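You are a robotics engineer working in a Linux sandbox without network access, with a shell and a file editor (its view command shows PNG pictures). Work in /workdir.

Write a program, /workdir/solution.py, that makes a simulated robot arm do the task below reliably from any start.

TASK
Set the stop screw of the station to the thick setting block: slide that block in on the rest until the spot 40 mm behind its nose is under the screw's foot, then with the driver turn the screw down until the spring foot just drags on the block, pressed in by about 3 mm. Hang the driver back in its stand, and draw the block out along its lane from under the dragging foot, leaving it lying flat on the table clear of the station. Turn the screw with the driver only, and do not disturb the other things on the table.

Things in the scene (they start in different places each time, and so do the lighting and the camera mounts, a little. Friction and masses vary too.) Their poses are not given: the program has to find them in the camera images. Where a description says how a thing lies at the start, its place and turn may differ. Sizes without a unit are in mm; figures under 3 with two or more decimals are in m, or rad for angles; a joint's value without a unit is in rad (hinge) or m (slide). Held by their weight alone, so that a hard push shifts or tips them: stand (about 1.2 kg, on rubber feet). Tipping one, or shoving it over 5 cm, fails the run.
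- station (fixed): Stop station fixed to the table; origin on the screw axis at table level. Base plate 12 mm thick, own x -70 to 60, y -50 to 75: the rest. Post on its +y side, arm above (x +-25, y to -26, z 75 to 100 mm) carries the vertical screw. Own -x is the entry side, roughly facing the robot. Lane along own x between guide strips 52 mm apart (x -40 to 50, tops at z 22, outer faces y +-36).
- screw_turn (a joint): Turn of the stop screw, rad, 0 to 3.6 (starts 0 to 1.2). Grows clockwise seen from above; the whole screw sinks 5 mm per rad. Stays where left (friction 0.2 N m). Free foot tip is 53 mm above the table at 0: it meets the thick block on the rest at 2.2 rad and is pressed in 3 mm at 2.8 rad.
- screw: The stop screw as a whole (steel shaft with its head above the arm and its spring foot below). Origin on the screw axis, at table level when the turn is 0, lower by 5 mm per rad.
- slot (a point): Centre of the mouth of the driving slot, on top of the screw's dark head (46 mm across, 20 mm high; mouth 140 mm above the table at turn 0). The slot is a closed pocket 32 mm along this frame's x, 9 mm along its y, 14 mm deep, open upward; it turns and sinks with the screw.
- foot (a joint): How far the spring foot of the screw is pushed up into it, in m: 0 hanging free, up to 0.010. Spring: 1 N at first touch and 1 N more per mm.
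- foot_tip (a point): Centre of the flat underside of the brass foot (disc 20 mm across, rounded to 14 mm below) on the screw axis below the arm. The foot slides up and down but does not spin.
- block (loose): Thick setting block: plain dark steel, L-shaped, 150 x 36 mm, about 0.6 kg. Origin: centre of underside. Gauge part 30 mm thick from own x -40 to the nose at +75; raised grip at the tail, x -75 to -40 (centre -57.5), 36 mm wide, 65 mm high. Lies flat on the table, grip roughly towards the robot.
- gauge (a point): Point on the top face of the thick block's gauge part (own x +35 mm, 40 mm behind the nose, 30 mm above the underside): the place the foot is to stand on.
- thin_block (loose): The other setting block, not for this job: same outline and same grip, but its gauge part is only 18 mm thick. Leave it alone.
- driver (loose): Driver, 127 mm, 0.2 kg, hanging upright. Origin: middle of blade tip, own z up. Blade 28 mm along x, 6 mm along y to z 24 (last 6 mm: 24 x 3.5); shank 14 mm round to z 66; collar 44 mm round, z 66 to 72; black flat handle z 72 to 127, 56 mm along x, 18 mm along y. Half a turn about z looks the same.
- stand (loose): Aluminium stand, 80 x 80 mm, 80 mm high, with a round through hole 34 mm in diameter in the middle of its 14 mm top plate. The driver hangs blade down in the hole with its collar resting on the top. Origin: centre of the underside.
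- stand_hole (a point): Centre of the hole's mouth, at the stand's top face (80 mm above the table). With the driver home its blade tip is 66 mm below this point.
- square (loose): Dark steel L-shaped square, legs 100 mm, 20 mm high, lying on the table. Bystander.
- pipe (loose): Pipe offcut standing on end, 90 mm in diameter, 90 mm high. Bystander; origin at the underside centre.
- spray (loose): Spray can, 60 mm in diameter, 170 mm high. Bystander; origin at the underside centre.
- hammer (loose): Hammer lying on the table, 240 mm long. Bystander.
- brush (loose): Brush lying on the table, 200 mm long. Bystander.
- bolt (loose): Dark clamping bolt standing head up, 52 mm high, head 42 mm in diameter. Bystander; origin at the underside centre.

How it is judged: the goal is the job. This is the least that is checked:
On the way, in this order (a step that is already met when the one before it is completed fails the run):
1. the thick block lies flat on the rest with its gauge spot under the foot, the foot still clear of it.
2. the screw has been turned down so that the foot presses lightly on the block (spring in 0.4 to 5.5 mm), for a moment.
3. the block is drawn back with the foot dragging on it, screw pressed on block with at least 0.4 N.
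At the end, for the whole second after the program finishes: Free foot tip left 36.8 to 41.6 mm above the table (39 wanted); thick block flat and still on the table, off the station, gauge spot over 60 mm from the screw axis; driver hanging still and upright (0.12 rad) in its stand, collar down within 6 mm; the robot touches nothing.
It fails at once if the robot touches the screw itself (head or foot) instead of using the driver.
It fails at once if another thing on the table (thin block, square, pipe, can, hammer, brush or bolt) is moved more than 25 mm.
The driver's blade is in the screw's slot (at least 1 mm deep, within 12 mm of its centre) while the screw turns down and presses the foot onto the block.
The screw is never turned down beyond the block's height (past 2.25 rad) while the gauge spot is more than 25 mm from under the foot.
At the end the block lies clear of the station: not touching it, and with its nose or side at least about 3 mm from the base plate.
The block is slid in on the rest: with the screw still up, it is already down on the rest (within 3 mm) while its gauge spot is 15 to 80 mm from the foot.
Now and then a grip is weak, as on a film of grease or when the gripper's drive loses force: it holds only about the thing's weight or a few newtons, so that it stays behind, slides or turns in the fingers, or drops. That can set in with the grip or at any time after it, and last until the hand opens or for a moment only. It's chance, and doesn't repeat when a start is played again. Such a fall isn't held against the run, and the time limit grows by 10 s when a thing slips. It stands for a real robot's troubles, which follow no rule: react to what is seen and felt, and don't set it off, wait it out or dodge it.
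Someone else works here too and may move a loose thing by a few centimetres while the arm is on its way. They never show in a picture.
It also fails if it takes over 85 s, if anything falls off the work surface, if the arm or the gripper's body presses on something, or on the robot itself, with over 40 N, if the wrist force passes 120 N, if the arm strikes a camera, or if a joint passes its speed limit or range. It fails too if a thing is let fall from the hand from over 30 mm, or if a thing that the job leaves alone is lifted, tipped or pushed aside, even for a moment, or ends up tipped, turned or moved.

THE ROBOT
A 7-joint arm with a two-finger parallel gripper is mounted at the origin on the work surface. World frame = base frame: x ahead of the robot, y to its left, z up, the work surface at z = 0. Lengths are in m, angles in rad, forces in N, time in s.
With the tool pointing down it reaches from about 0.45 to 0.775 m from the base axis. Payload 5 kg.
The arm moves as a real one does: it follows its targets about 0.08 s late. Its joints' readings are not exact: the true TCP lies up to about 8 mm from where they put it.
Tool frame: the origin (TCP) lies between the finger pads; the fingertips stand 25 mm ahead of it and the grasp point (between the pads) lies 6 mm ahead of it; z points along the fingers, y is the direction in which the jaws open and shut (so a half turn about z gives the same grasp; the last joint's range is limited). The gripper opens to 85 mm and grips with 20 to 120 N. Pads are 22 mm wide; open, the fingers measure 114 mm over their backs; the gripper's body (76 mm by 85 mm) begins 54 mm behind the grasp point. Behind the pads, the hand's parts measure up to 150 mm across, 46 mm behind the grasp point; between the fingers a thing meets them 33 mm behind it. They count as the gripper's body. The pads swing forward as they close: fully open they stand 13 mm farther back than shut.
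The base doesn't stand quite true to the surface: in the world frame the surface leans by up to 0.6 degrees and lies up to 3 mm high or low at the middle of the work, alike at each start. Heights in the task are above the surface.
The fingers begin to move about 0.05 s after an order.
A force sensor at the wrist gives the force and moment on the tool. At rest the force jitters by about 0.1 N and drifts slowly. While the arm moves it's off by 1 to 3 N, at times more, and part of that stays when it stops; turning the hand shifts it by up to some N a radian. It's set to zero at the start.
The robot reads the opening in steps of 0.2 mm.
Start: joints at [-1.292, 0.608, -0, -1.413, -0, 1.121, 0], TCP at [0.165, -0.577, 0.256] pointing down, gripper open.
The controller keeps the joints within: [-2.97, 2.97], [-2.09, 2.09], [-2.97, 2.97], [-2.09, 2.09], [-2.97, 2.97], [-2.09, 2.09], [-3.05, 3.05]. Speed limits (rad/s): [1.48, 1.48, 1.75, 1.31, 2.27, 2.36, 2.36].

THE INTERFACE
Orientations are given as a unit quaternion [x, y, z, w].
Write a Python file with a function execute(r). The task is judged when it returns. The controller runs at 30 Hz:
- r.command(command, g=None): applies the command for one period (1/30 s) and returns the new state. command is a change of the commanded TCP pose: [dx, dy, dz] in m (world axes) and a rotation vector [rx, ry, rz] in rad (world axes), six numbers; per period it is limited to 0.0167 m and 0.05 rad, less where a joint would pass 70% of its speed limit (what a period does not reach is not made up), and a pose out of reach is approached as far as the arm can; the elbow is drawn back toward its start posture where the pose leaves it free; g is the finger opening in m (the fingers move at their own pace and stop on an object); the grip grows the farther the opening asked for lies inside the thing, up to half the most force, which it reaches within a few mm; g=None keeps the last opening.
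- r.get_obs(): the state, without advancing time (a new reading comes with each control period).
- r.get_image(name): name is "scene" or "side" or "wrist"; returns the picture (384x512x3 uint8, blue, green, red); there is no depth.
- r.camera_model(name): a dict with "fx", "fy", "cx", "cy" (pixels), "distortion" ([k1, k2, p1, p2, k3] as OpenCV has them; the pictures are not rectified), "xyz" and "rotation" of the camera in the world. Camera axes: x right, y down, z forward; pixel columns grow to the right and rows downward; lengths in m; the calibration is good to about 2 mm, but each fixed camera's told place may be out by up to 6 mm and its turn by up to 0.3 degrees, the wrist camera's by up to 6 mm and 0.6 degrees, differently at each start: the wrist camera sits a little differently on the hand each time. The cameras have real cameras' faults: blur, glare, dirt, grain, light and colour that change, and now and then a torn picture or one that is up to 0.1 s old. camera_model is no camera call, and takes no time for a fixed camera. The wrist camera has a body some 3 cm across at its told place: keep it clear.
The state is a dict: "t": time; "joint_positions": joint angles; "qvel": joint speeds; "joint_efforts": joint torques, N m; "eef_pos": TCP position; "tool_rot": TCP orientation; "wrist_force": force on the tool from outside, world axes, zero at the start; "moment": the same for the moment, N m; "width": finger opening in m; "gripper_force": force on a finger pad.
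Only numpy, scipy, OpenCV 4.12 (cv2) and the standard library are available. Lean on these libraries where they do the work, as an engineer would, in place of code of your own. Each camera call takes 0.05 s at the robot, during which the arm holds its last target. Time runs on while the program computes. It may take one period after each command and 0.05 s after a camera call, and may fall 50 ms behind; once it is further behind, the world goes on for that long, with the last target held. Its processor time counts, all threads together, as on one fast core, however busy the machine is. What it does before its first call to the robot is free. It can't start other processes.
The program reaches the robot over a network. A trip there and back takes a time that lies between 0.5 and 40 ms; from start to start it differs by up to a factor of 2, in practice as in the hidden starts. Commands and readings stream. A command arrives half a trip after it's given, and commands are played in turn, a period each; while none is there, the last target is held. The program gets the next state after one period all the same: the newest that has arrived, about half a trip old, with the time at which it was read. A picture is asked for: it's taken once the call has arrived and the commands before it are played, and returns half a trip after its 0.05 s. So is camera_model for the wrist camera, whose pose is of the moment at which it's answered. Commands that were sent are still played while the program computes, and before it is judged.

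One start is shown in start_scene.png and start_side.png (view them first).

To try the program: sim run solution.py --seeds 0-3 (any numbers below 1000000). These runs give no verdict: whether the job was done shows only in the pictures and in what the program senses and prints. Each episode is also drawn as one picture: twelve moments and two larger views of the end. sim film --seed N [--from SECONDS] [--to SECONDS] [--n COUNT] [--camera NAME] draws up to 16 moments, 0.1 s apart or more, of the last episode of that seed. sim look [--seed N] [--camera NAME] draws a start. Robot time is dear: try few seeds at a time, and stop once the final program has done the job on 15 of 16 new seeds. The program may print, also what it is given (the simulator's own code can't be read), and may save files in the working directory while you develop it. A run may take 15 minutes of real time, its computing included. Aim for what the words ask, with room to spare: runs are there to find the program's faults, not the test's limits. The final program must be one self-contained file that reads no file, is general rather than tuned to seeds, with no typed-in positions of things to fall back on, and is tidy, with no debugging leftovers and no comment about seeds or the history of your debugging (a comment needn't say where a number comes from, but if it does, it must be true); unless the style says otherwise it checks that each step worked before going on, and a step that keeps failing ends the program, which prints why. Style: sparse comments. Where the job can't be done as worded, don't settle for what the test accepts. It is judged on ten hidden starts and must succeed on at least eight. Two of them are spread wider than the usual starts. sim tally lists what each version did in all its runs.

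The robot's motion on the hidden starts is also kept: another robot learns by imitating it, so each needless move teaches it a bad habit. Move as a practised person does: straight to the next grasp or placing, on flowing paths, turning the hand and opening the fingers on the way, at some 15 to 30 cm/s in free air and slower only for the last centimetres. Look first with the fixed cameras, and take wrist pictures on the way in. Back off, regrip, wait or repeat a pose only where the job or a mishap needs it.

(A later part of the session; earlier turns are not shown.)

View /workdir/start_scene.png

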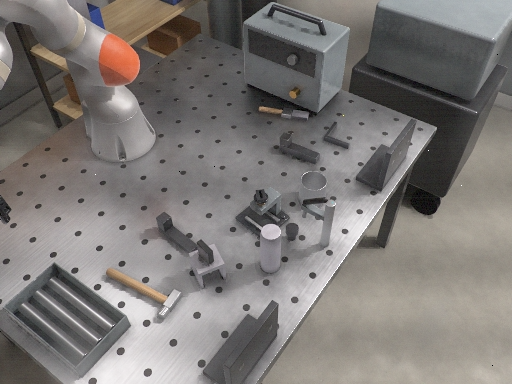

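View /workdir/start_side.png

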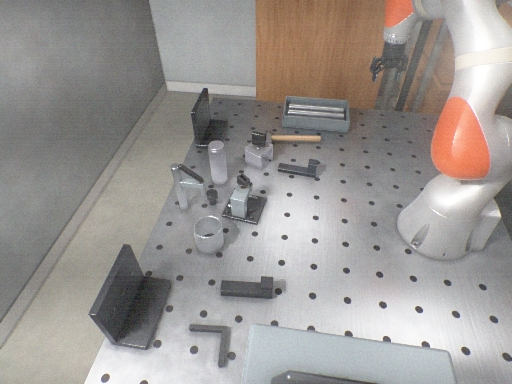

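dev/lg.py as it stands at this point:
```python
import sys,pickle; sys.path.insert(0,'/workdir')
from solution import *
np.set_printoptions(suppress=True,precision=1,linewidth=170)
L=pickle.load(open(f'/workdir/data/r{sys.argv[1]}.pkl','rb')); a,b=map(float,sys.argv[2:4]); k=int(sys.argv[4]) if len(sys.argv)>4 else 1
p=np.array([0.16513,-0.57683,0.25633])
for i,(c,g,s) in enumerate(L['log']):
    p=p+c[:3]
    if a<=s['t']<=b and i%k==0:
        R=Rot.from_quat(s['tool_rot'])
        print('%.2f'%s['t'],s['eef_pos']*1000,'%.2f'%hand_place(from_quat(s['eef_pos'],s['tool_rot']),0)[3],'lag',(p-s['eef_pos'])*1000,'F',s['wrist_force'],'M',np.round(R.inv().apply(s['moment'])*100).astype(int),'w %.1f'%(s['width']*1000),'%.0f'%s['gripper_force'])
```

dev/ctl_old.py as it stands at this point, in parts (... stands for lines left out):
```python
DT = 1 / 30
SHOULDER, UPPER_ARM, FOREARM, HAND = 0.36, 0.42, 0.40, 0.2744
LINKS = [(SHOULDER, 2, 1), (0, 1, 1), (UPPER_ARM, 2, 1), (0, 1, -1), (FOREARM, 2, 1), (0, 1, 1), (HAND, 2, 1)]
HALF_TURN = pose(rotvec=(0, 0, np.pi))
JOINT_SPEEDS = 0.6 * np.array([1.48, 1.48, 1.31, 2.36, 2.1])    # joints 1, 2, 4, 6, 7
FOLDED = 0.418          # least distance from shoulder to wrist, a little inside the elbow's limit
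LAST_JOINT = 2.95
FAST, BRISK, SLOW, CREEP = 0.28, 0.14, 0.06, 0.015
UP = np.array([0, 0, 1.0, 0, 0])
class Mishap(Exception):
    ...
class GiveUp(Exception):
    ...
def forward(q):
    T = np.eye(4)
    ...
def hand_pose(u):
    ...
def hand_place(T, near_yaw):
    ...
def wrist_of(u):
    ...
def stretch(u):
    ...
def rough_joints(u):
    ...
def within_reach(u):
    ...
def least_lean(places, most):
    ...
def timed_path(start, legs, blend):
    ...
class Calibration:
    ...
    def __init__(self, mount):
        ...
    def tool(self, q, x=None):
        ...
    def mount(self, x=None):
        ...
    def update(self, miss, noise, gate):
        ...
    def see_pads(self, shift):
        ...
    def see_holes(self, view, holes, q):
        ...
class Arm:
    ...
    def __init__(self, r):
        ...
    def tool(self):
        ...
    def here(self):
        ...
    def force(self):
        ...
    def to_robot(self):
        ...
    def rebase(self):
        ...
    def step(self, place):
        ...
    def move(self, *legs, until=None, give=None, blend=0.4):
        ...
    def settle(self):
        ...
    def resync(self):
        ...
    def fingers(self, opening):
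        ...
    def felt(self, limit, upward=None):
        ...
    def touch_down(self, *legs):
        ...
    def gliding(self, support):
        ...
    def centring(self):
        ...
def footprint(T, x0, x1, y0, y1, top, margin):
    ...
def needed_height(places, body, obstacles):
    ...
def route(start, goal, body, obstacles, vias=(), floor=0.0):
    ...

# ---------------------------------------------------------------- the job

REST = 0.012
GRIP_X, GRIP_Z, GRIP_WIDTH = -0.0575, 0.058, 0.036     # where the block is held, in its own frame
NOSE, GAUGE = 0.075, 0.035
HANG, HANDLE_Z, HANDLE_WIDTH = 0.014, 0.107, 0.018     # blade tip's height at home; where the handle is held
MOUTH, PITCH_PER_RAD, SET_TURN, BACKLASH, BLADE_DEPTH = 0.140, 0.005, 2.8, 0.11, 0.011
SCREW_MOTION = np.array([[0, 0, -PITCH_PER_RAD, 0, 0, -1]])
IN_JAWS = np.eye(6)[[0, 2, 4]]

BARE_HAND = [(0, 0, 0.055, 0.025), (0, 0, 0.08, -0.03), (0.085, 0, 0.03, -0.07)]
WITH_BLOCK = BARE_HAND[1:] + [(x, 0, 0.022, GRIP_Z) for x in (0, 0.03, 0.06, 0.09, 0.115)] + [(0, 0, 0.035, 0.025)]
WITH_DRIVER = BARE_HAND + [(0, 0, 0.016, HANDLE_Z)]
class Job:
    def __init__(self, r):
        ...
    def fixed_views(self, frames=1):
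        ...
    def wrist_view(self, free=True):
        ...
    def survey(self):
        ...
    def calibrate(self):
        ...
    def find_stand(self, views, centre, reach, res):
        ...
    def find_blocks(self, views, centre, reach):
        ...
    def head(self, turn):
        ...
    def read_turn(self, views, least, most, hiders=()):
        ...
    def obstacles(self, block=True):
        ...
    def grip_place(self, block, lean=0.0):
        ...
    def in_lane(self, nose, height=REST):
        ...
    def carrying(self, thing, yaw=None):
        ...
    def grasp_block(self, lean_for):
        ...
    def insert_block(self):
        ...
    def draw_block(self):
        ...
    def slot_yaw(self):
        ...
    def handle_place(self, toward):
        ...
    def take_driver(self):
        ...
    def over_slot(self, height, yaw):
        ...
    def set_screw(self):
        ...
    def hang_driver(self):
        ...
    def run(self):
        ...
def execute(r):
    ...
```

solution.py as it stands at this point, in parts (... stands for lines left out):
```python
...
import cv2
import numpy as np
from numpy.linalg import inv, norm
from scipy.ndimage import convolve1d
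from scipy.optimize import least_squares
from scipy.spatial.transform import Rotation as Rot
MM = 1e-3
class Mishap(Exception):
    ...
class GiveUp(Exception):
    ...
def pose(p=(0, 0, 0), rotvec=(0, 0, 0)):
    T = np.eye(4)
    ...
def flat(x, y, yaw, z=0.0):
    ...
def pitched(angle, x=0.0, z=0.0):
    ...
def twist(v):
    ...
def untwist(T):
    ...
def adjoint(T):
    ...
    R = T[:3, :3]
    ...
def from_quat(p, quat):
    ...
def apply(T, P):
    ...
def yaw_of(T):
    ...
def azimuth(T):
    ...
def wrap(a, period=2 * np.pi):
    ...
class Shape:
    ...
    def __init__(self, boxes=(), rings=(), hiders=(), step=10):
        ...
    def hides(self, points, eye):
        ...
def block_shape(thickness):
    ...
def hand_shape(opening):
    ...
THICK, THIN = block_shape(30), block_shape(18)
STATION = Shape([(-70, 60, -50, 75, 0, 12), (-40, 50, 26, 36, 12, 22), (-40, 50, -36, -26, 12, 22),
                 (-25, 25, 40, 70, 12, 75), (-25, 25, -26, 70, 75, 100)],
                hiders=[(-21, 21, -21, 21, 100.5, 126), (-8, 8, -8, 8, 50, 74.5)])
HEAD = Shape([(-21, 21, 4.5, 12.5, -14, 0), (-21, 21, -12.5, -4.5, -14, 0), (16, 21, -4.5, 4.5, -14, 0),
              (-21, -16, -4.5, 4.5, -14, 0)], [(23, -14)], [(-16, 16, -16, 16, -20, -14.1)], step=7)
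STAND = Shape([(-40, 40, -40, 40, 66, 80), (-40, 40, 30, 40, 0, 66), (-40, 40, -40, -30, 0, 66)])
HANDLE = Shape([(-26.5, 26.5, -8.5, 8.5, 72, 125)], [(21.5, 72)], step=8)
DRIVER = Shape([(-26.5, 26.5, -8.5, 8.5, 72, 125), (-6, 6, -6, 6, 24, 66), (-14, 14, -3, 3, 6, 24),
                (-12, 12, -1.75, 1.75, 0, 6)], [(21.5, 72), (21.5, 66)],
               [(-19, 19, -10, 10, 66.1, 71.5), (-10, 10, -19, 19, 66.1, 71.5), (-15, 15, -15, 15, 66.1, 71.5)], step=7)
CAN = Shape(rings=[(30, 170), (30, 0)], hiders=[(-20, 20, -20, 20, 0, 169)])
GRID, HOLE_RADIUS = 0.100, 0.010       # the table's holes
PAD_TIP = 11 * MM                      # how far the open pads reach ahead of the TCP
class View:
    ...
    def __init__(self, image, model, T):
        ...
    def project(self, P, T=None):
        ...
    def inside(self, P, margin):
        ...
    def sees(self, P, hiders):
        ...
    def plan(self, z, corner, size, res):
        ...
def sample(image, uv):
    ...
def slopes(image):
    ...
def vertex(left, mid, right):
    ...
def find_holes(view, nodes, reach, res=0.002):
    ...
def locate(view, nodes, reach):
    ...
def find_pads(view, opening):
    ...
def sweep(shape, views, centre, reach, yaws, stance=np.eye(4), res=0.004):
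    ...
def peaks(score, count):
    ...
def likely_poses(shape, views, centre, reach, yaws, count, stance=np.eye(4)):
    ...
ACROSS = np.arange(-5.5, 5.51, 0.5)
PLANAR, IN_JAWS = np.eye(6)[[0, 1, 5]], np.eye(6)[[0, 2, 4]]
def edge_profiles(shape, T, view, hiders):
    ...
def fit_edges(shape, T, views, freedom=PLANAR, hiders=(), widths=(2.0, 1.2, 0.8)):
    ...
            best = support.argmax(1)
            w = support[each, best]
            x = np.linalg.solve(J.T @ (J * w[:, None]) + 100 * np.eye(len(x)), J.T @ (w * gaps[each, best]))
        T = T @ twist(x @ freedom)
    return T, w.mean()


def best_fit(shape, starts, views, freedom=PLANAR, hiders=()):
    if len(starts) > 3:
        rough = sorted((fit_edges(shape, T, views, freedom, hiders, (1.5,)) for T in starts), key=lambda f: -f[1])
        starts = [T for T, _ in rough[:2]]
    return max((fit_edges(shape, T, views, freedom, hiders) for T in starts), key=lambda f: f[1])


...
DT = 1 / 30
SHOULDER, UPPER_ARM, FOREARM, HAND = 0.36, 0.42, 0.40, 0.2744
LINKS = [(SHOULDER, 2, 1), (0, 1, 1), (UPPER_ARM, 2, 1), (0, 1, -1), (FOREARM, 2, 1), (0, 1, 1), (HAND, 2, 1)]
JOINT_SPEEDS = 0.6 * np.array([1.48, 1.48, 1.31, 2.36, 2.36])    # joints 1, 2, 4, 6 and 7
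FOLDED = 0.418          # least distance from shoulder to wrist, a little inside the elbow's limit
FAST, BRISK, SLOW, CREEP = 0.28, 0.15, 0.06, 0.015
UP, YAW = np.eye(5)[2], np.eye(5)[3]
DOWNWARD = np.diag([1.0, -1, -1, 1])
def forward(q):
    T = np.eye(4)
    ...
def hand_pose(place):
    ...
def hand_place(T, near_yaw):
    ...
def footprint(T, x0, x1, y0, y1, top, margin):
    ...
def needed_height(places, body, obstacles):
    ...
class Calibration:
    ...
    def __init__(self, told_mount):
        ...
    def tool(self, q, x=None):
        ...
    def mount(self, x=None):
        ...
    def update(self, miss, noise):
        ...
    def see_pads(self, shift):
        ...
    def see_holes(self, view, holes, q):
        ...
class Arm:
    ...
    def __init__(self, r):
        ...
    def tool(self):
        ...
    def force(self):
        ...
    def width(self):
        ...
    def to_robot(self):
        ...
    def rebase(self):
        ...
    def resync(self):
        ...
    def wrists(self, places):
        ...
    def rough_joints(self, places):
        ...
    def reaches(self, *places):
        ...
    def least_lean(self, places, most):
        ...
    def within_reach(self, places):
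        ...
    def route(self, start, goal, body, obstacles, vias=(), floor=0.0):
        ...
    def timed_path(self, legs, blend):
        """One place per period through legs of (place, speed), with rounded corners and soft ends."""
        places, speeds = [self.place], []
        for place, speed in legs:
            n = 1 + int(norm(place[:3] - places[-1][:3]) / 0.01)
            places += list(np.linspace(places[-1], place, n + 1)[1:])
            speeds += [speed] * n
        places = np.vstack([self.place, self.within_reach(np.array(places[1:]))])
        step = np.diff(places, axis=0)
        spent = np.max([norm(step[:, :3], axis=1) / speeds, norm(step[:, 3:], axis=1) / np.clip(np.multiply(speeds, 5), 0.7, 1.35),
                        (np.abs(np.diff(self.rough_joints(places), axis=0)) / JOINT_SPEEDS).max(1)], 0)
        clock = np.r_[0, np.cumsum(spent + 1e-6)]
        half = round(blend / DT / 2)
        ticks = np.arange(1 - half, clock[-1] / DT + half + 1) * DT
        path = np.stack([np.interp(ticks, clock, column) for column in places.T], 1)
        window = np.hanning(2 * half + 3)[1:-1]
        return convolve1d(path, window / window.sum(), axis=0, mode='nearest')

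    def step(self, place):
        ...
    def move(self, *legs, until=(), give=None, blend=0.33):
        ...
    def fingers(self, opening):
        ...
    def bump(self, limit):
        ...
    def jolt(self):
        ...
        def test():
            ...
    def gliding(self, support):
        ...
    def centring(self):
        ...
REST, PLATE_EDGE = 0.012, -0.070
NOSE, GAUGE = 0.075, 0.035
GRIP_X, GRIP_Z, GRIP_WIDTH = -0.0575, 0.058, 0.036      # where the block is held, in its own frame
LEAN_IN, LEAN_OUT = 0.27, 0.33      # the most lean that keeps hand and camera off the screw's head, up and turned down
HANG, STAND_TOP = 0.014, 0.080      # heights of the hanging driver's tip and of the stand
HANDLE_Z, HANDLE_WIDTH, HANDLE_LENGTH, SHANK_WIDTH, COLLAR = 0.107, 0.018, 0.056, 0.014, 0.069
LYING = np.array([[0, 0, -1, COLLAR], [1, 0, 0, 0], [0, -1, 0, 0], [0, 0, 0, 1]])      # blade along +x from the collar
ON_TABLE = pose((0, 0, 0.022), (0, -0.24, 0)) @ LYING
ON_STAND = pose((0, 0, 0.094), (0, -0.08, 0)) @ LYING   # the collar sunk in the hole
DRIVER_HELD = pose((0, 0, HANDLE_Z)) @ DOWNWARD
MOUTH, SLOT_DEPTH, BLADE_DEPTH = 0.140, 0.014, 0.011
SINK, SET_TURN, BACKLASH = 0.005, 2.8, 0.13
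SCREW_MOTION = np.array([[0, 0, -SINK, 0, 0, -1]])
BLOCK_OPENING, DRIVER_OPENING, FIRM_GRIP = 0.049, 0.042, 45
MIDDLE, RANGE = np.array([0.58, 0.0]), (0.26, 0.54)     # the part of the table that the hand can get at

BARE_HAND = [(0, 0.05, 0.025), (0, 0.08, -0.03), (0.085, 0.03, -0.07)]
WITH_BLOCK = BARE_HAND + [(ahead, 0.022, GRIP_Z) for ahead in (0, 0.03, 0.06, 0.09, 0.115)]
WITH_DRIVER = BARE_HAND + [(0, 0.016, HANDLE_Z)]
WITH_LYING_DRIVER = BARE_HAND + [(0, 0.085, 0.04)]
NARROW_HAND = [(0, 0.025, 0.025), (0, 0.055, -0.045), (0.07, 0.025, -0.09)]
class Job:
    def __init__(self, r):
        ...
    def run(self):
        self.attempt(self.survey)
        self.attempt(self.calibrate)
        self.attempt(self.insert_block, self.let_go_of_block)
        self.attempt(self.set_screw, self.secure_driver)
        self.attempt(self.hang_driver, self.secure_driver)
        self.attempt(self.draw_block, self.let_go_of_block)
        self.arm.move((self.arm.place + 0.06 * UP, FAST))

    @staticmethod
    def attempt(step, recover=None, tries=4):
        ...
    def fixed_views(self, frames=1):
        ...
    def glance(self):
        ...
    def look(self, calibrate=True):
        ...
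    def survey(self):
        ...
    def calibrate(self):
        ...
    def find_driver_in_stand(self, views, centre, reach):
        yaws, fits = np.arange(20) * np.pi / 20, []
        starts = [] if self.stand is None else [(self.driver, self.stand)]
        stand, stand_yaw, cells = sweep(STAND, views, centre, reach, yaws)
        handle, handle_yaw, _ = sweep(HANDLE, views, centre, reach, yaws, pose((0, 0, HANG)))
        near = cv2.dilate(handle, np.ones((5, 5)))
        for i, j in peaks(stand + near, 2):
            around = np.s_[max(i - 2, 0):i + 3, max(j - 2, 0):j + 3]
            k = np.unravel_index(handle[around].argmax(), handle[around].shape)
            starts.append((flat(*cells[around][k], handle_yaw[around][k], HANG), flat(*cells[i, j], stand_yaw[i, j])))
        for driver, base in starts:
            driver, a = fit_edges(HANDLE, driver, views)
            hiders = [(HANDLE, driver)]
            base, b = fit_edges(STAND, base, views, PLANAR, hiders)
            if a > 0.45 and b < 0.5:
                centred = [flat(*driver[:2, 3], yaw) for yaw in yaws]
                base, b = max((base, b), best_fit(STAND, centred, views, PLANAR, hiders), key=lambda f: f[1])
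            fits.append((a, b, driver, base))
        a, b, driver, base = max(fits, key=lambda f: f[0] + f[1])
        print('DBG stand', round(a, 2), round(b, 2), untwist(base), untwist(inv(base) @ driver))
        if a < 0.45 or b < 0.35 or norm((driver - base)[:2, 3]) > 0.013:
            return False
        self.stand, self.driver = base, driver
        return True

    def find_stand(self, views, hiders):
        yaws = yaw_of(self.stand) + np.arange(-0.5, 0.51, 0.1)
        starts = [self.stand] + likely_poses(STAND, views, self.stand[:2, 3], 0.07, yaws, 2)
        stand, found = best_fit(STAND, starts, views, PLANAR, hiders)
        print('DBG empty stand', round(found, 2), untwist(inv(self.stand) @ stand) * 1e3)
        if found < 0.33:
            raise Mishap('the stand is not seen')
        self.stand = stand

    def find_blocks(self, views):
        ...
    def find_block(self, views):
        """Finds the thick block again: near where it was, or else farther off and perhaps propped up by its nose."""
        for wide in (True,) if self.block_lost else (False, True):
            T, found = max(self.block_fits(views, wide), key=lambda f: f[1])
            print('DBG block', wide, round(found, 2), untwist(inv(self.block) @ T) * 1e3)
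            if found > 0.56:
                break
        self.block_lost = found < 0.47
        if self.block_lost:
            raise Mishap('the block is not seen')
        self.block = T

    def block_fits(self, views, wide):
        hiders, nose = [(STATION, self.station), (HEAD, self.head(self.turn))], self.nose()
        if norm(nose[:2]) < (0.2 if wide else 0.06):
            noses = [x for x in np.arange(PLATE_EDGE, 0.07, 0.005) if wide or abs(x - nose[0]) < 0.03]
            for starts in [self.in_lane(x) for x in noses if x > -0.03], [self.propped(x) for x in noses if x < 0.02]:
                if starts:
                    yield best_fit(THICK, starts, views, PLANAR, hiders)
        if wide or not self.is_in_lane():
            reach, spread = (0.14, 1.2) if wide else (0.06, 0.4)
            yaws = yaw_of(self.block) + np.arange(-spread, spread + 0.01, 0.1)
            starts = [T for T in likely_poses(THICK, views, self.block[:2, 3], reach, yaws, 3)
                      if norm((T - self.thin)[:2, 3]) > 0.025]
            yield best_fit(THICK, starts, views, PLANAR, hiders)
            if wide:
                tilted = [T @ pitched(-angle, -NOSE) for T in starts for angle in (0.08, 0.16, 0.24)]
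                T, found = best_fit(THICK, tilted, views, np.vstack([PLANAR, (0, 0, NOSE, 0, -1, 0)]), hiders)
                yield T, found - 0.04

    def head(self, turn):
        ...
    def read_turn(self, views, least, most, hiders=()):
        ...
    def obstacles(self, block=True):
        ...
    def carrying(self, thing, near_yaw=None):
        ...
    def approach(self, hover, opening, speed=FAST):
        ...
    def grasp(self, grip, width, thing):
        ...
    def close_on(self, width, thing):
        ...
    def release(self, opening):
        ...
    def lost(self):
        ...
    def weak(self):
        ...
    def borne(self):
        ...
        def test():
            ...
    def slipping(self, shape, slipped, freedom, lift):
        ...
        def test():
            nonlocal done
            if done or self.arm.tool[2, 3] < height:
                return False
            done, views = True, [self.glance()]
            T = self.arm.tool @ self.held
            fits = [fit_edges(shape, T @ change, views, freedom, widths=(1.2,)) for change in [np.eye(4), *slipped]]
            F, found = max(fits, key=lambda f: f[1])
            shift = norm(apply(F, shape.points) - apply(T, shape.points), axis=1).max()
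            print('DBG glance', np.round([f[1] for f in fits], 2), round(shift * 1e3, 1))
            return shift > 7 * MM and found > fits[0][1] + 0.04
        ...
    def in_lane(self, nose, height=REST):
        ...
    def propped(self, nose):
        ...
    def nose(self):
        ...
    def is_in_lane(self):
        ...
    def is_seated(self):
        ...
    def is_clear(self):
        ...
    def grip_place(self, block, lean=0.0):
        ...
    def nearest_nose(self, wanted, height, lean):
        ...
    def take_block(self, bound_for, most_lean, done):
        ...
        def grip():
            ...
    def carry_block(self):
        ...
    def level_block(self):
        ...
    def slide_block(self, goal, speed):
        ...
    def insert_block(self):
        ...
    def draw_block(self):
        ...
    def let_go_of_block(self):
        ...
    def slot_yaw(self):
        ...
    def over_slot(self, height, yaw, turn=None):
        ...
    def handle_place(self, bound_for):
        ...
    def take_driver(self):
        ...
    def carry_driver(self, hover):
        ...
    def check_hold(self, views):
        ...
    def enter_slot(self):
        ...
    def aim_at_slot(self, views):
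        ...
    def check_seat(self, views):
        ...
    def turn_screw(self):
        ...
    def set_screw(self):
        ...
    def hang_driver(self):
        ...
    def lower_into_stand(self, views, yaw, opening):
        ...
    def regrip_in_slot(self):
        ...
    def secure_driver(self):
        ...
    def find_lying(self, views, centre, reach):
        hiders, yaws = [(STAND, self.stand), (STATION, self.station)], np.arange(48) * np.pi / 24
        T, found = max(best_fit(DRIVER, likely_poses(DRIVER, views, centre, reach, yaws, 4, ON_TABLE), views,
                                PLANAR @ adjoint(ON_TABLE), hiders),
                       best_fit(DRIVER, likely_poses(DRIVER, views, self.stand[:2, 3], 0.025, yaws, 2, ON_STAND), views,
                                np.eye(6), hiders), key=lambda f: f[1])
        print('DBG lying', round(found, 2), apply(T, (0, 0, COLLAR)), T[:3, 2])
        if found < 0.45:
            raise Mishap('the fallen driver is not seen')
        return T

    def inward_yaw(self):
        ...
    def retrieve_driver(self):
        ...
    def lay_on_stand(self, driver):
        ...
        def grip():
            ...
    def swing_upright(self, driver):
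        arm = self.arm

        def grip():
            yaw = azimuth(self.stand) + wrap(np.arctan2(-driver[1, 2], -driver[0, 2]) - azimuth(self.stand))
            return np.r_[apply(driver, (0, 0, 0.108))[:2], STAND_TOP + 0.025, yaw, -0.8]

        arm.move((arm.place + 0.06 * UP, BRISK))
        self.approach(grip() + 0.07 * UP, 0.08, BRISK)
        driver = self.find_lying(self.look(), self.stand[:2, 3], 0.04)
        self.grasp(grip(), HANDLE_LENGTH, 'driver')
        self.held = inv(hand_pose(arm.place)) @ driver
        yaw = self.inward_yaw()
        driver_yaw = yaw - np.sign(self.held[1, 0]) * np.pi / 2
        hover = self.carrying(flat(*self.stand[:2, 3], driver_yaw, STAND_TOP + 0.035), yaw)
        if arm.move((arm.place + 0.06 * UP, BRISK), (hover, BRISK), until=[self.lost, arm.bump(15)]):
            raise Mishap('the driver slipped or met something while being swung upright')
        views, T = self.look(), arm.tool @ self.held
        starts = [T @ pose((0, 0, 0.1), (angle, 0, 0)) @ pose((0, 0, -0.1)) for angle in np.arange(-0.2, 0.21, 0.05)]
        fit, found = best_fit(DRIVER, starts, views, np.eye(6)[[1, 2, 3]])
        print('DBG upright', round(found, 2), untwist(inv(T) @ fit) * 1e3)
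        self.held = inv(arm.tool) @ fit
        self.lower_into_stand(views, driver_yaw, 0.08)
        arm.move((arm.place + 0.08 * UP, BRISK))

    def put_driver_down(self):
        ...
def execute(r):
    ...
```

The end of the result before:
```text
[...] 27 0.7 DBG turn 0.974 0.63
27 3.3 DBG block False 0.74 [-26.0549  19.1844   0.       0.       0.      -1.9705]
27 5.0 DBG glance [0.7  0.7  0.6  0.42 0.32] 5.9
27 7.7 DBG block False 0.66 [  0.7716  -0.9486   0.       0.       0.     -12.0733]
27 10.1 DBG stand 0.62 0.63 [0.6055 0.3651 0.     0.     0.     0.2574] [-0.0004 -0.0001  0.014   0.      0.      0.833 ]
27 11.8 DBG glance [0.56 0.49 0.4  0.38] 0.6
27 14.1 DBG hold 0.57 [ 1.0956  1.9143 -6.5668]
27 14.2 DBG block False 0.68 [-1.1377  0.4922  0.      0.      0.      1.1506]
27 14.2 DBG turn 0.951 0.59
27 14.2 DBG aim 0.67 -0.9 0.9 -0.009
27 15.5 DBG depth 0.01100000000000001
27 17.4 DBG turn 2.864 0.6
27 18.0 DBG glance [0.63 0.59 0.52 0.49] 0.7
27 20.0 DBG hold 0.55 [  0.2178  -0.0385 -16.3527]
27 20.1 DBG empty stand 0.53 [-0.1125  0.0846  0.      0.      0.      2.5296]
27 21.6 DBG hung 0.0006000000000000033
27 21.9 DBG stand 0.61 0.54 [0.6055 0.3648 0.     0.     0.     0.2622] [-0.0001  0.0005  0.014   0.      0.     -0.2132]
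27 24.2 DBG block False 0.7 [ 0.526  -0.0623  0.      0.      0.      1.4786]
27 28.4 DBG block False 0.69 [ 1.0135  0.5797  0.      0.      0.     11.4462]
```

```bash
cd /workdir/dev; python3 lg.py 21 13.0 14.6 2; python3 lg.py 27 24.2 28.6 5; python3 - <<'P'
import pickle,numpy as np
for s in [1,2,3,4,5,6,7,8,9,10,11,20,21,22,23,24,25,26,27]:
    L=pickle.load(open(f'/workdir/data/r{s}.pkl','rb')); T=L['vars']['station']
    print(s, np.round([np.hypot(*T[:2,3]), np.arctan2(T[1,3],T[0,3]), np.arctan2(T[1,0],T[0,0])],3))
P
```

```bash
cd /workdir; ls pics | grep -E '_2[0-7]'; sim film --seed 27 --from 24 --to 29 --n 12 --camera side
```

```text
13.06 [ 624.5 -356.8  125.3] 2.16 lag [ 0.1 -0.1 -2.8] F [-0.8 -1.2 -0.8] M [-2  1  4] w 41.9 0
13.12 [ 624.5 -356.8  123. ] 2.15 lag [ 0.1 -0.1 -0.9] F [-1.1 -0.7 -0.4] M [-2  0  3] w 41.9 0
13.19 [ 624.5 -356.9  122.2] 2.15 lag [ 0.1 -0.  -0.2] F [-1.  -1.1  0.1] M [-4  2  4] w 41.9 0
13.26 [ 624.6 -356.9  122. ] 2.15 lag [ 0. -0.  0.] F [-1.3 -1.2  0. ] M [-1  0  3] w 38.4 0
13.32 [ 624.6 -356.9  122. ] 2.15 lag [ 0. -0.  0.] F [-0.8 -0.9  0.2] M [-2  1  3] w 28.7 0
13.39 [ 624.6 -356.9  122. ] 2.15 lag [ 0. -0. -0.] F [-1.  -1.1  0.1] M [-3  1  3] w 18.7 0
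13.46 [ 624.6 -356.9  122.1] 2.15 lag [-0.  -0.  -0.1] F [-1.5 -0.7  2.7] M [ 3 12  5] w 17.4 59
13.53 [ 624.6 -356.9  122.1] 2.15 lag [-0.   0.  -0.1] F [-1.4 -0.9  2.5] M [ 3 13  4] w 17.4 59
13.59 [ 624.6 -356.9  122.1] 2.16 lag [-0.  -0.   0.2] F [-1.  -1.2  1.6] M [0 1 4] w 17.4 59
13.66 [ 624.6 -356.9  122.2] 2.16 lag [ 0. -0.  1.] F [-0.8 -1.1 -2.3] M [-3  0  4] w 17.5 37
13.72 [ 624.5 -356.8  122.8] 2.16 lag [ 0.1 -0.1  2.4] F [-1.1 -1.3 -2.5] M [-3  0  4] w 17.7 24
13.79 [ 624.5 -356.8  124.4] 2.16 lag [ 0.  -0.  -0.9] F [-1.3 -0.9 -2.3] M [-1  5  2] w 17.7 23
13.86 [ 624.6 -356.9  124.6] 2.16 lag [-0.1  0.1 -1.1] F [-0.9 -1.1 -1.9] M [-3 -1  4] w 17.7 23
13.93 [ 624.4 -356.8  123.6] 2.16 lag [ 0.2  0.  -0.1] F [-1.  -1.2 -2.2] M [-1  1  4] w 17.7 23
13.99 [ 624.5 -356.7  123.4] 2.16 lag [0.2 0.  0.1] F [-1.  -1.4 -1.8] M [-2  1  3] w 17.7 23
14.06 [ 624.5 -356.7  123.4] 2.16 lag [0.1 0.  0.1] F [-1.  -1.1 -2. ] M [-3  1  4] w 17.7 23
14.12 [ 624.6 -356.6  123.4] 2.16 lag [ 0.1 -0.   0. ] F [-1.  -1.3  0.1] M [-2  0  4] w 21.4 0
14.19 [ 624.6 -356.6  123.4] 2.16 lag [ 0.1 -0.   0. ] F [-0.7 -0.9  0.1] M [-3  1  3] w 31.1 0
14.26 [ 624.6 -356.6  123.4] 2.16 lag [0. 0. 0.] F [-0.9 -1.1  0.3] M [-2  1  3] w 40.7 0
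14.32 [ 624.7 -356.6  123.5] 2.16 lag [0.  0.  0.4] F [-1.2 -1.2  0.2] M [-2  1  2] w 41.9 0
14.39 [ 624.6 -356.6  123.8] 2.16 lag [ 0.  -0.1  2.5] F [-0.9 -1.1 -0.6] M [-1  1  3] w 41.9 0
14.46 [ 624.5 -356.6  125.7] 2.16 lag [ 0.  -0.2  7.4] F [-0.4 -1.  -1.7] M [-3  2  3] w 41.9 0
14.53 [ 624.4 -356.6  131. ] 2.16 lag [ 0.1 -0.2 13.9] F [-0.9 -0.7 -2.3] M [-2  1  4] w 41.9 0
14.59 [ 624.3 -356.6  141. ] 2.16 lag [ 0.1 -0.3 19.2] F [-0.9 -0.7 -2. ] M [-4  2  4] w 41.9 0
24.33 [435.8   0.7 145.7] -0.09 lag [ 0.  -0.  -1.4] F [-0.9  2.1  0.5] M [ 8 29 -1] w 48.9 0
24.50 [436.1   0.7 136.5] -0.09 lag [  0.1   0.  -10.5] F [-0.4  2.4  1.4] M [ 6 30 -1] w 48.9 0
24.67 [436.4   0.9 113.1] -0.09 lag [  0.    0.1 -12.2] F [-0.8  2.   0.3] M [ 9 31 -2] w 48.9 0
24.83 [436.5   1.1  88.8] -0.09 lag [ 0.   0.1 -9.7] F [-1.   2.3 -1.4] M [ 8 33  0] w 48.9 0
25.00 [436.4   1.2  73.9] -0.09 lag [ 0.1  0.  -2.7] F [-0.8  2.5 -1.2] M [ 9 34 -2] w 48.9 0
25.17 [436.4   1.2  70.9] -0.09 lag [ 0.  -0.  -0.1] F [-0.8  2.3 -0.2] M [ 9 32 -1] w 48.4 0
25.33 [436.5   1.2  71. ] -0.09 lag [ 0.   0.  -0.2] F [-1.   2.1  8.6] M [ -2 -31   7] w 35.2 61
25.50 [435.4   1.2  71. ] -0.09 lag [-4.2  0.4  0.1] F [ 4.   2.  -3.1] M [ -1 104  -1] w 35.2 60
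25.67 [422.3   2.5  71. ] -0.09 lag [-9.7  0.8  0. ] F [ 2.3  1.5 -3.2] M [-2 93 -1] w 35.2 60
25.83 [402.6   4.1  70.9] -0.09 lag [-9.9  0.8 -0. ] F [ 2.4  1.3 -2.8] M [-3 90  1] w 35.2 60
26.00 [382.5   5.8  70.8] -0.08 lag [-9.8  0.8  0. ] F [-0.3  1.6 -4.5] M [ 4 65 -1] w 35.2 60
26.17 [362.6   7.5  70.6] -0.08 lag [-9.8  0.8  0. ] F [-0.2  2.1 -4.8] M [ 4 70 -1] w 35.2 60
26.33 [343.    9.1  70.4] -0.08 lag [-8.   0.6 -0. ] F [-1.   2.  -4.7] M [ 6 66 -1] w 35.2 60
26.50 [331.9  10.   70.4] -0.08 lag [-0.9  0.   0. ] F [-1.2  2.  -4.7] M [ 6 67 -2] w 35.2 60
26.67 [330.9  10.   71. ] -0.08 lag [ 0. -0.  2.] F [-0.8  2.3 -7.8] M [ 7 49 -1] w 35.2 60
26.83 [330.7   9.9  77.5] -0.08 lag [ 0.1 -0.5  4.6] F [-1.2  2.1 -7.8] M [ 9 45 -1] w 35.2 60
27.00 [330.4   3.9  84.9] -0.08 lag [-0.6 -9.2  1.3] F [-0.7  4.5 -6.8] M [29 42 -4] w 35.2 60
27.17 [329. -18.  86.] -0.08 lag [ -0.9 -12.2  -0. ] F [-1.5  2.4 -7.5] M [ 9 43 -2] w 35.2 60
27.33 [327.1 -43.1  85.8] -0.08 lag [ -0.9 -12.2  -0. ] F [-0.6  2.4 -7.6] M [ 8 43 -3] w 35.2 60
27.50 [325.5 -65.9  84.6] -0.08 lag [-0.4 -6.4 -2.3] F [-1.1  0.  -6.8] M [-12  41   1] w 35.2 60
27.67 [325.1 -73.3  77.5] -0.08 lag [ 0.1 -0.2 -4.7] F [-0.7  1.8 -7.1] M [ 3 45 -1] w 35.2 60
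27.83 [325.1 -73.4  67.6] -0.08 lag [ 0.1 -0.  -4.4] F [-0.7  2.2 -7.6] M [ 8 45  0] w 35.2 60
28.00 [325.1 -73.3  60.3] -0.08 lag [ 0.2 -0.  -1.5] F [-1.   2.4 -8. ] M [ 6 44 -1] w 35.2 60
28.17 [325.1 -73.3  58.3] -0.08 lag [ 0.1 -0.1 -0.1] F [-1.   2.2 -7.7] M [ 7 44 -2] w 35.2 60
28.52 [325.2 -73.3  58.2] -0.08 lag [ 0.  -0.   0.6] F [-0.8  2.2 -0.3] M [ 9 31 -1] w 48.9 0
1 [0.548 0.012 0.191]
2 [ 0.697  0.13  -0.169]
3 [0.646 0.048 0.036]
4 [ 0.602 -0.053 -0.181]
5 [0.584 0.02  0.151]
6 [ 0.702 -0.023 -0.054]
7 [ 0.595 -0.089 -0.118]
8 [0.651 0.073 0.137]
9 [ 0.698 -0.005  0.127]
10 [ 0.697 -0.004 -0.159]
11 [0.624 0.116 0.089]
20 [ 0.611 -0.068  0.012]
21 [ 0.593 -0.108 -0.169]
22 [ 0.594 -0.055  0.074]
23 [ 0.62   0.093 -0.184]
24 [0.665 0.15  0.01 ]
25 [ 0.672  0.002 -0.056]
26 [0.617 0.095 0.098]
27 [ 0.529 -0.011 -0.077]
```

```text
film_24_1.png
film_24_2.png
film_24_3.png
film_24_4.png
film_24_5.png
film_24_6.png
film_27_1.png
film_27_2.png
film_27_6.png
film_41_20.png
film_41_21.png
film_41_22.png
film_41_23.png
film_41_24.png
film_41_25.png
film_41_26.png
film_41_27.png
picture: /workdir/pics/part_3_27.png
```

View /workdir/pics/part_3_27.png

View /workdir/pics/film_41_27.png

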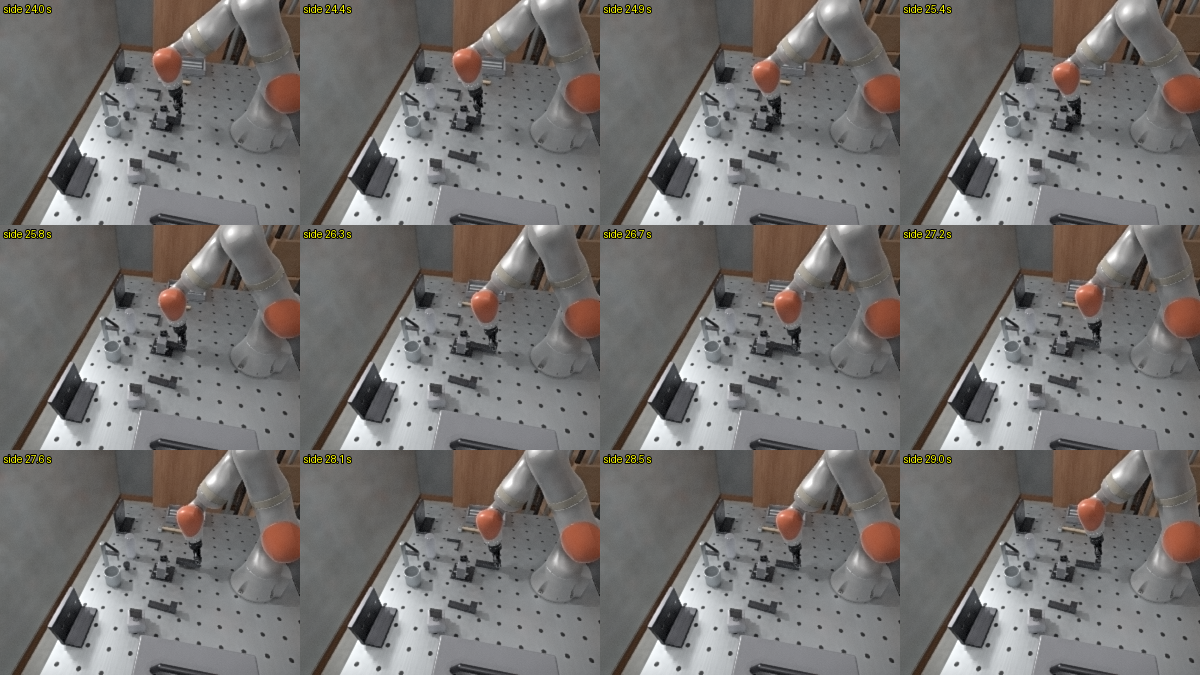

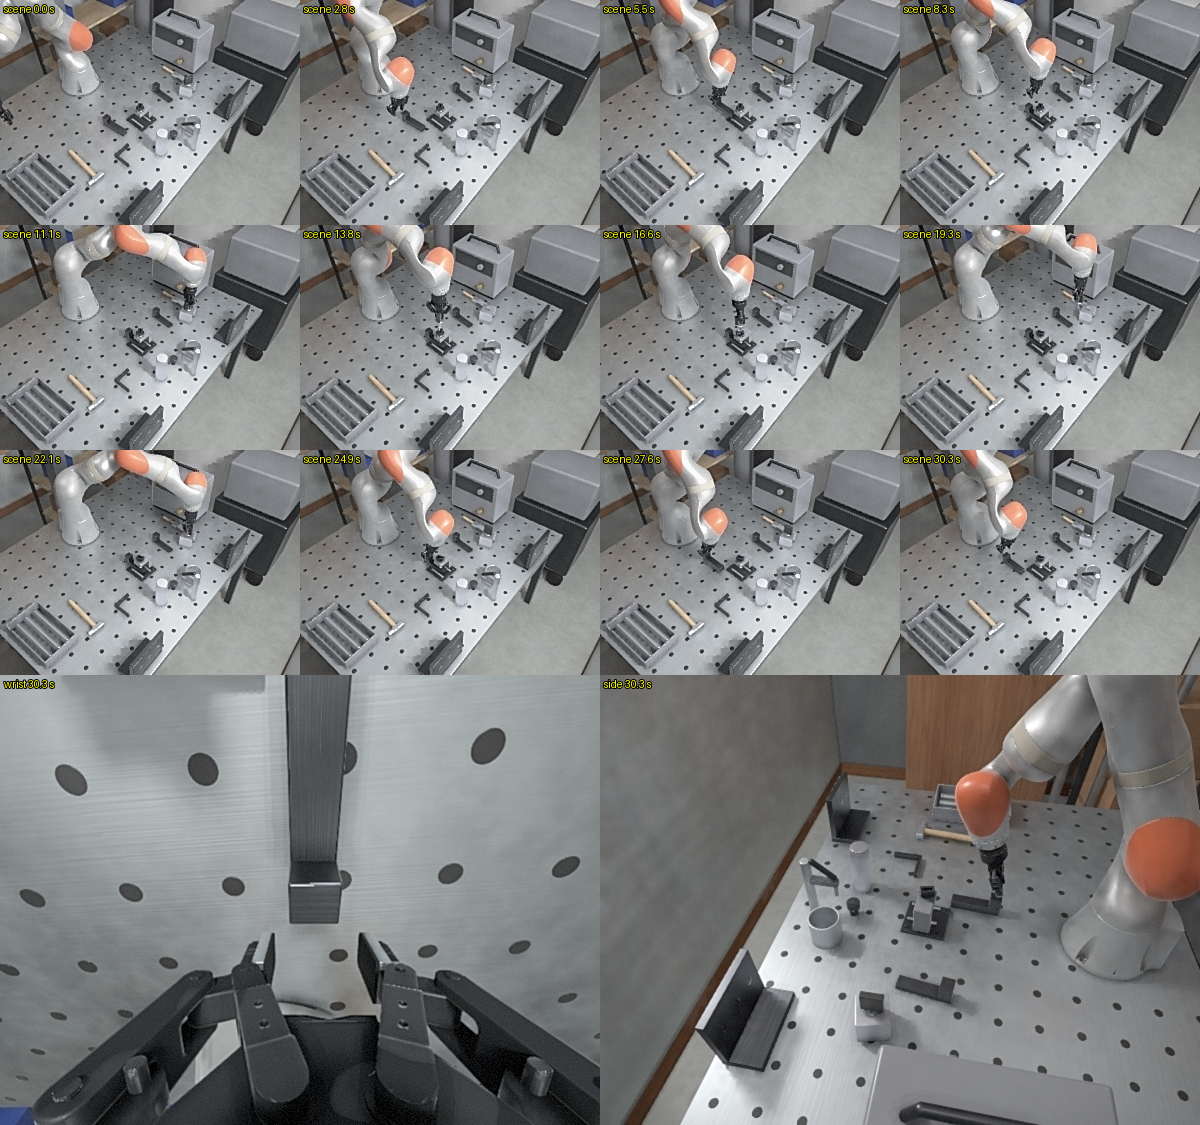

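```bash
cd /workdir && python3 - <<'P'
s=open('solution.py').read()
def rep(a,b):
    global s
    assert s.count(a)==1,a
    s=s.replace(a,b)
rep("fits[0][1] + 0.04","fits[0][1] + 0.07")
rep("0.005, 2.8, 0.13","0.005, 2.8, 0.11")
rep("""    return max((fit_edges(shape, T, views, freedom, hiders) for T in starts), key=lambda f: f[1])
""","""    return surest(fit_edges(shape, T, views, freedom, hiders) for T in starts)
""")
rep("""def best_fit(""","""def surest(fits):
    return max(fits, key=lambda fit: fit[1], default=(None, 0.0))


def best_fit(""")
rep("""max((base, b), best_fit(STAND, centred, views, PLANAR, hiders), key=lambda f: f[1])""","""surest([(base, b), best_fit(STAND, centred, views, PLANAR, hiders)])""")
rep("max(self.block_fits(views, wide), key=lambda f: f[1])","surest(self.block_fits(views, wide))")
rep("F, found = max(fits, key=lambda f: f[1])","F, found = surest(fits)")
rep("""                if starts:
                    yield best_fit(THICK, starts, views, PLANAR, hiders)
""","""                yield best_fit(THICK, starts, views, PLANAR, hiders)
""")
rep("""        T, found = max(best_fit(DRIVER, likely_poses(DRIVER, views, centre, reach, yaws, 4, ON_TABLE), views,
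                                PLANAR @ adjoint(ON_TABLE), hiders),
                       best_fit(DRIVER, likely_poses(DRIVER, views, self.stand[:2, 3], 0.025, yaws, 2, ON_STAND), views,
                                np.eye(6), hiders), key=lambda f: f[1])
""","""        on_table = likely_poses(DRIVER, views, centre, reach, yaws, 4, ON_TABLE)
        on_stand = likely_poses(DRIVER, views, self.stand[:2, 3], 0.025, yaws, 2, ON_STAND)
        T, found = surest([best_fit(DRIVER, on_table, views, PLANAR @ adjoint(ON_TABLE), hiders),
                           best_fit(DRIVER, on_stand, views, np.eye(6), hiders)])
""")
rep("""        spent = np.max([norm(step[:, :3], axis=1) / speeds, norm(step[:, 3:], axis=1) / np.clip(np.multiply(speeds, 5), 0.7, 1.35),
""","""        turn_speeds = np.clip(np.multiply(speeds, 5), 0.7, 1.35)
        spent = np.max([norm(step[:, :3], axis=1) / speeds, norm(step[:, 3:], axis=1) / turn_speeds,
""")
rep("""        self.arm.move((self.arm.place + 0.06 * UP, FAST))
""","""        self.arm.move((self.arm.place + 0.06 * UP, FAST))
        print(f'Done: the screw stands at {self.turn:.2f} rad')
""")
open('dev/solution_dbg.py','w').write(s)
rep("fit, found = best_fit(DRIVER, starts, views, np.eye(6)[[1, 2, 3]])","fit, _ = best_fit(DRIVER, starts, views, np.eye(6)[[1, 2, 3]])")
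s=''.join(l for l in s.splitlines(True) if "print('DBG" not in l)
open('solution.py','w').write(s)
P
awk 'length>120{print FNR": "$0}' solution.py; grep -n '#' solution.py; python3 -m pyflakes solution.py 2>&1 | head; python3 - <<'P'
import re,ast
s=open('/workdir/solution.py').read()
t=ast.parse(s)
names=set(n.id for n in ast.walk(t) if isinstance(n,ast.Name) and isinstance(n.ctx,ast.Store))|{n.name for n in ast.walk(t) if isinstance(n,(ast.FunctionDef,ast.ClassDef))}|{n.attr for n in ast.walk(t) if isinstance(n,ast.Attribute) and isinstance(n.ctx,ast.Store)}
print([n for n in names if len(re.findall(r'\b'+n+r'\b',s))<2])
for f in ast.walk(t):
    if isinstance(f,ast.FunctionDef):
        st={n.id for n in ast.walk(f) if isinstance(n,ast.Name) and isinstance(n.ctx,ast.Store)}|{a.arg for a in f.args.args}
        ld={n.id for n in ast.walk(f) if isinstance(n,ast.Name) and isinstance(n.ctx,ast.Load)}
        if st-ld-{'_','self'}: print(f.name,st-ld-{'_','self'})
P
```

```text
571:             speeds = (b['eef_pos'] - a['eef_pos']) / (b['t'] - a['t']), (c['eef_pos'] - b['eef_pos']) / (c['t'] - b['t'])
815:         if arm.move((grip + 0.05 * UP, BRISK), (grip + 0.008 * UP, BRISK), (grip, SLOW), until=[arm.bump(9)], blend=0.27):
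854:         """A test that glances at the held thing once, after a lift, for whether it sits as in one of the slipped poses."""
978:             out = min(sides, key=lambda T: needed_height(self.carrying(T)[None], WITH_BLOCK, self.obstacles(False)[2:])[0])
24:# ---------------------------------------------------------------- poses
76:# ---------------------------------------------------------------- shapes
125:# The blocks and the handle are drawn a little small, as their rounded edges make them look.
138:GRID, HOLE_RADIUS = 0.100, 0.010       # the table's holes
139:PAD_TIP = 11 * MM                      # how far the open pads reach ahead of the TCP
142:# ---------------------------------------------------------------- seeing
337:# ---------------------------------------------------------------- the arm
342:JOINT_SPEEDS = 0.6 * np.array([1.48, 1.48, 1.31, 2.36, 2.36])    # joints 1, 2, 4, 6 and 7
343:FOLDED = 0.418          # least distance from shoulder to wrist, a little inside the elbow's limit
587:# ---------------------------------------------------------------- the job
591:GRIP_X, GRIP_Z, GRIP_WIDTH = -0.0575, 0.058, 0.036      # where the block is held, in its own frame
592:LEAN_IN, LEAN_OUT = 0.27, 0.33      # the most lean that keeps hand and camera off the screw's head, up and turned down
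593:HANG, STAND_TOP = 0.014, 0.080      # heights of the hanging driver's tip and of the stand
595:LYING = np.array([[0, 0, -1, COLLAR], [1, 0, 0, 0], [0, -1, 0, 0], [0, 0, 0, 1]])      # blade along +x from the collar
597:ON_STAND = pose((0, 0, 0.094), (0, -0.08, 0)) @ LYING   # the collar sunk in the hole
603:MIDDLE, RANGE = np.array([0.58, 0.0]), (0.26, 0.54)     # the part of the table that the hand can get at
617:        self.held = None            # pose of the held thing in the tool's frame
618:        self.driver_at = 'stand'    # or 'slot', 'air', 'lost'
643:    # ---- looking
797:    # ---- holding
869:    # ---- the block
976:        if nose > PLATE_EDGE - 0.009:       # the arm cannot draw it back far enough: set it beside the plate
997:            arm.move((above, BRISK), until=[self.lost, arm.bump(20)])      # not onto the things it is crossing
1008:    # ---- the driver
1186:    # ---- a fallen driver: it is laid on the stand, taken again with the hand aslant, and swung upright
1205:        for _ in range(15):     # it may still be tumbling
['execute']
```

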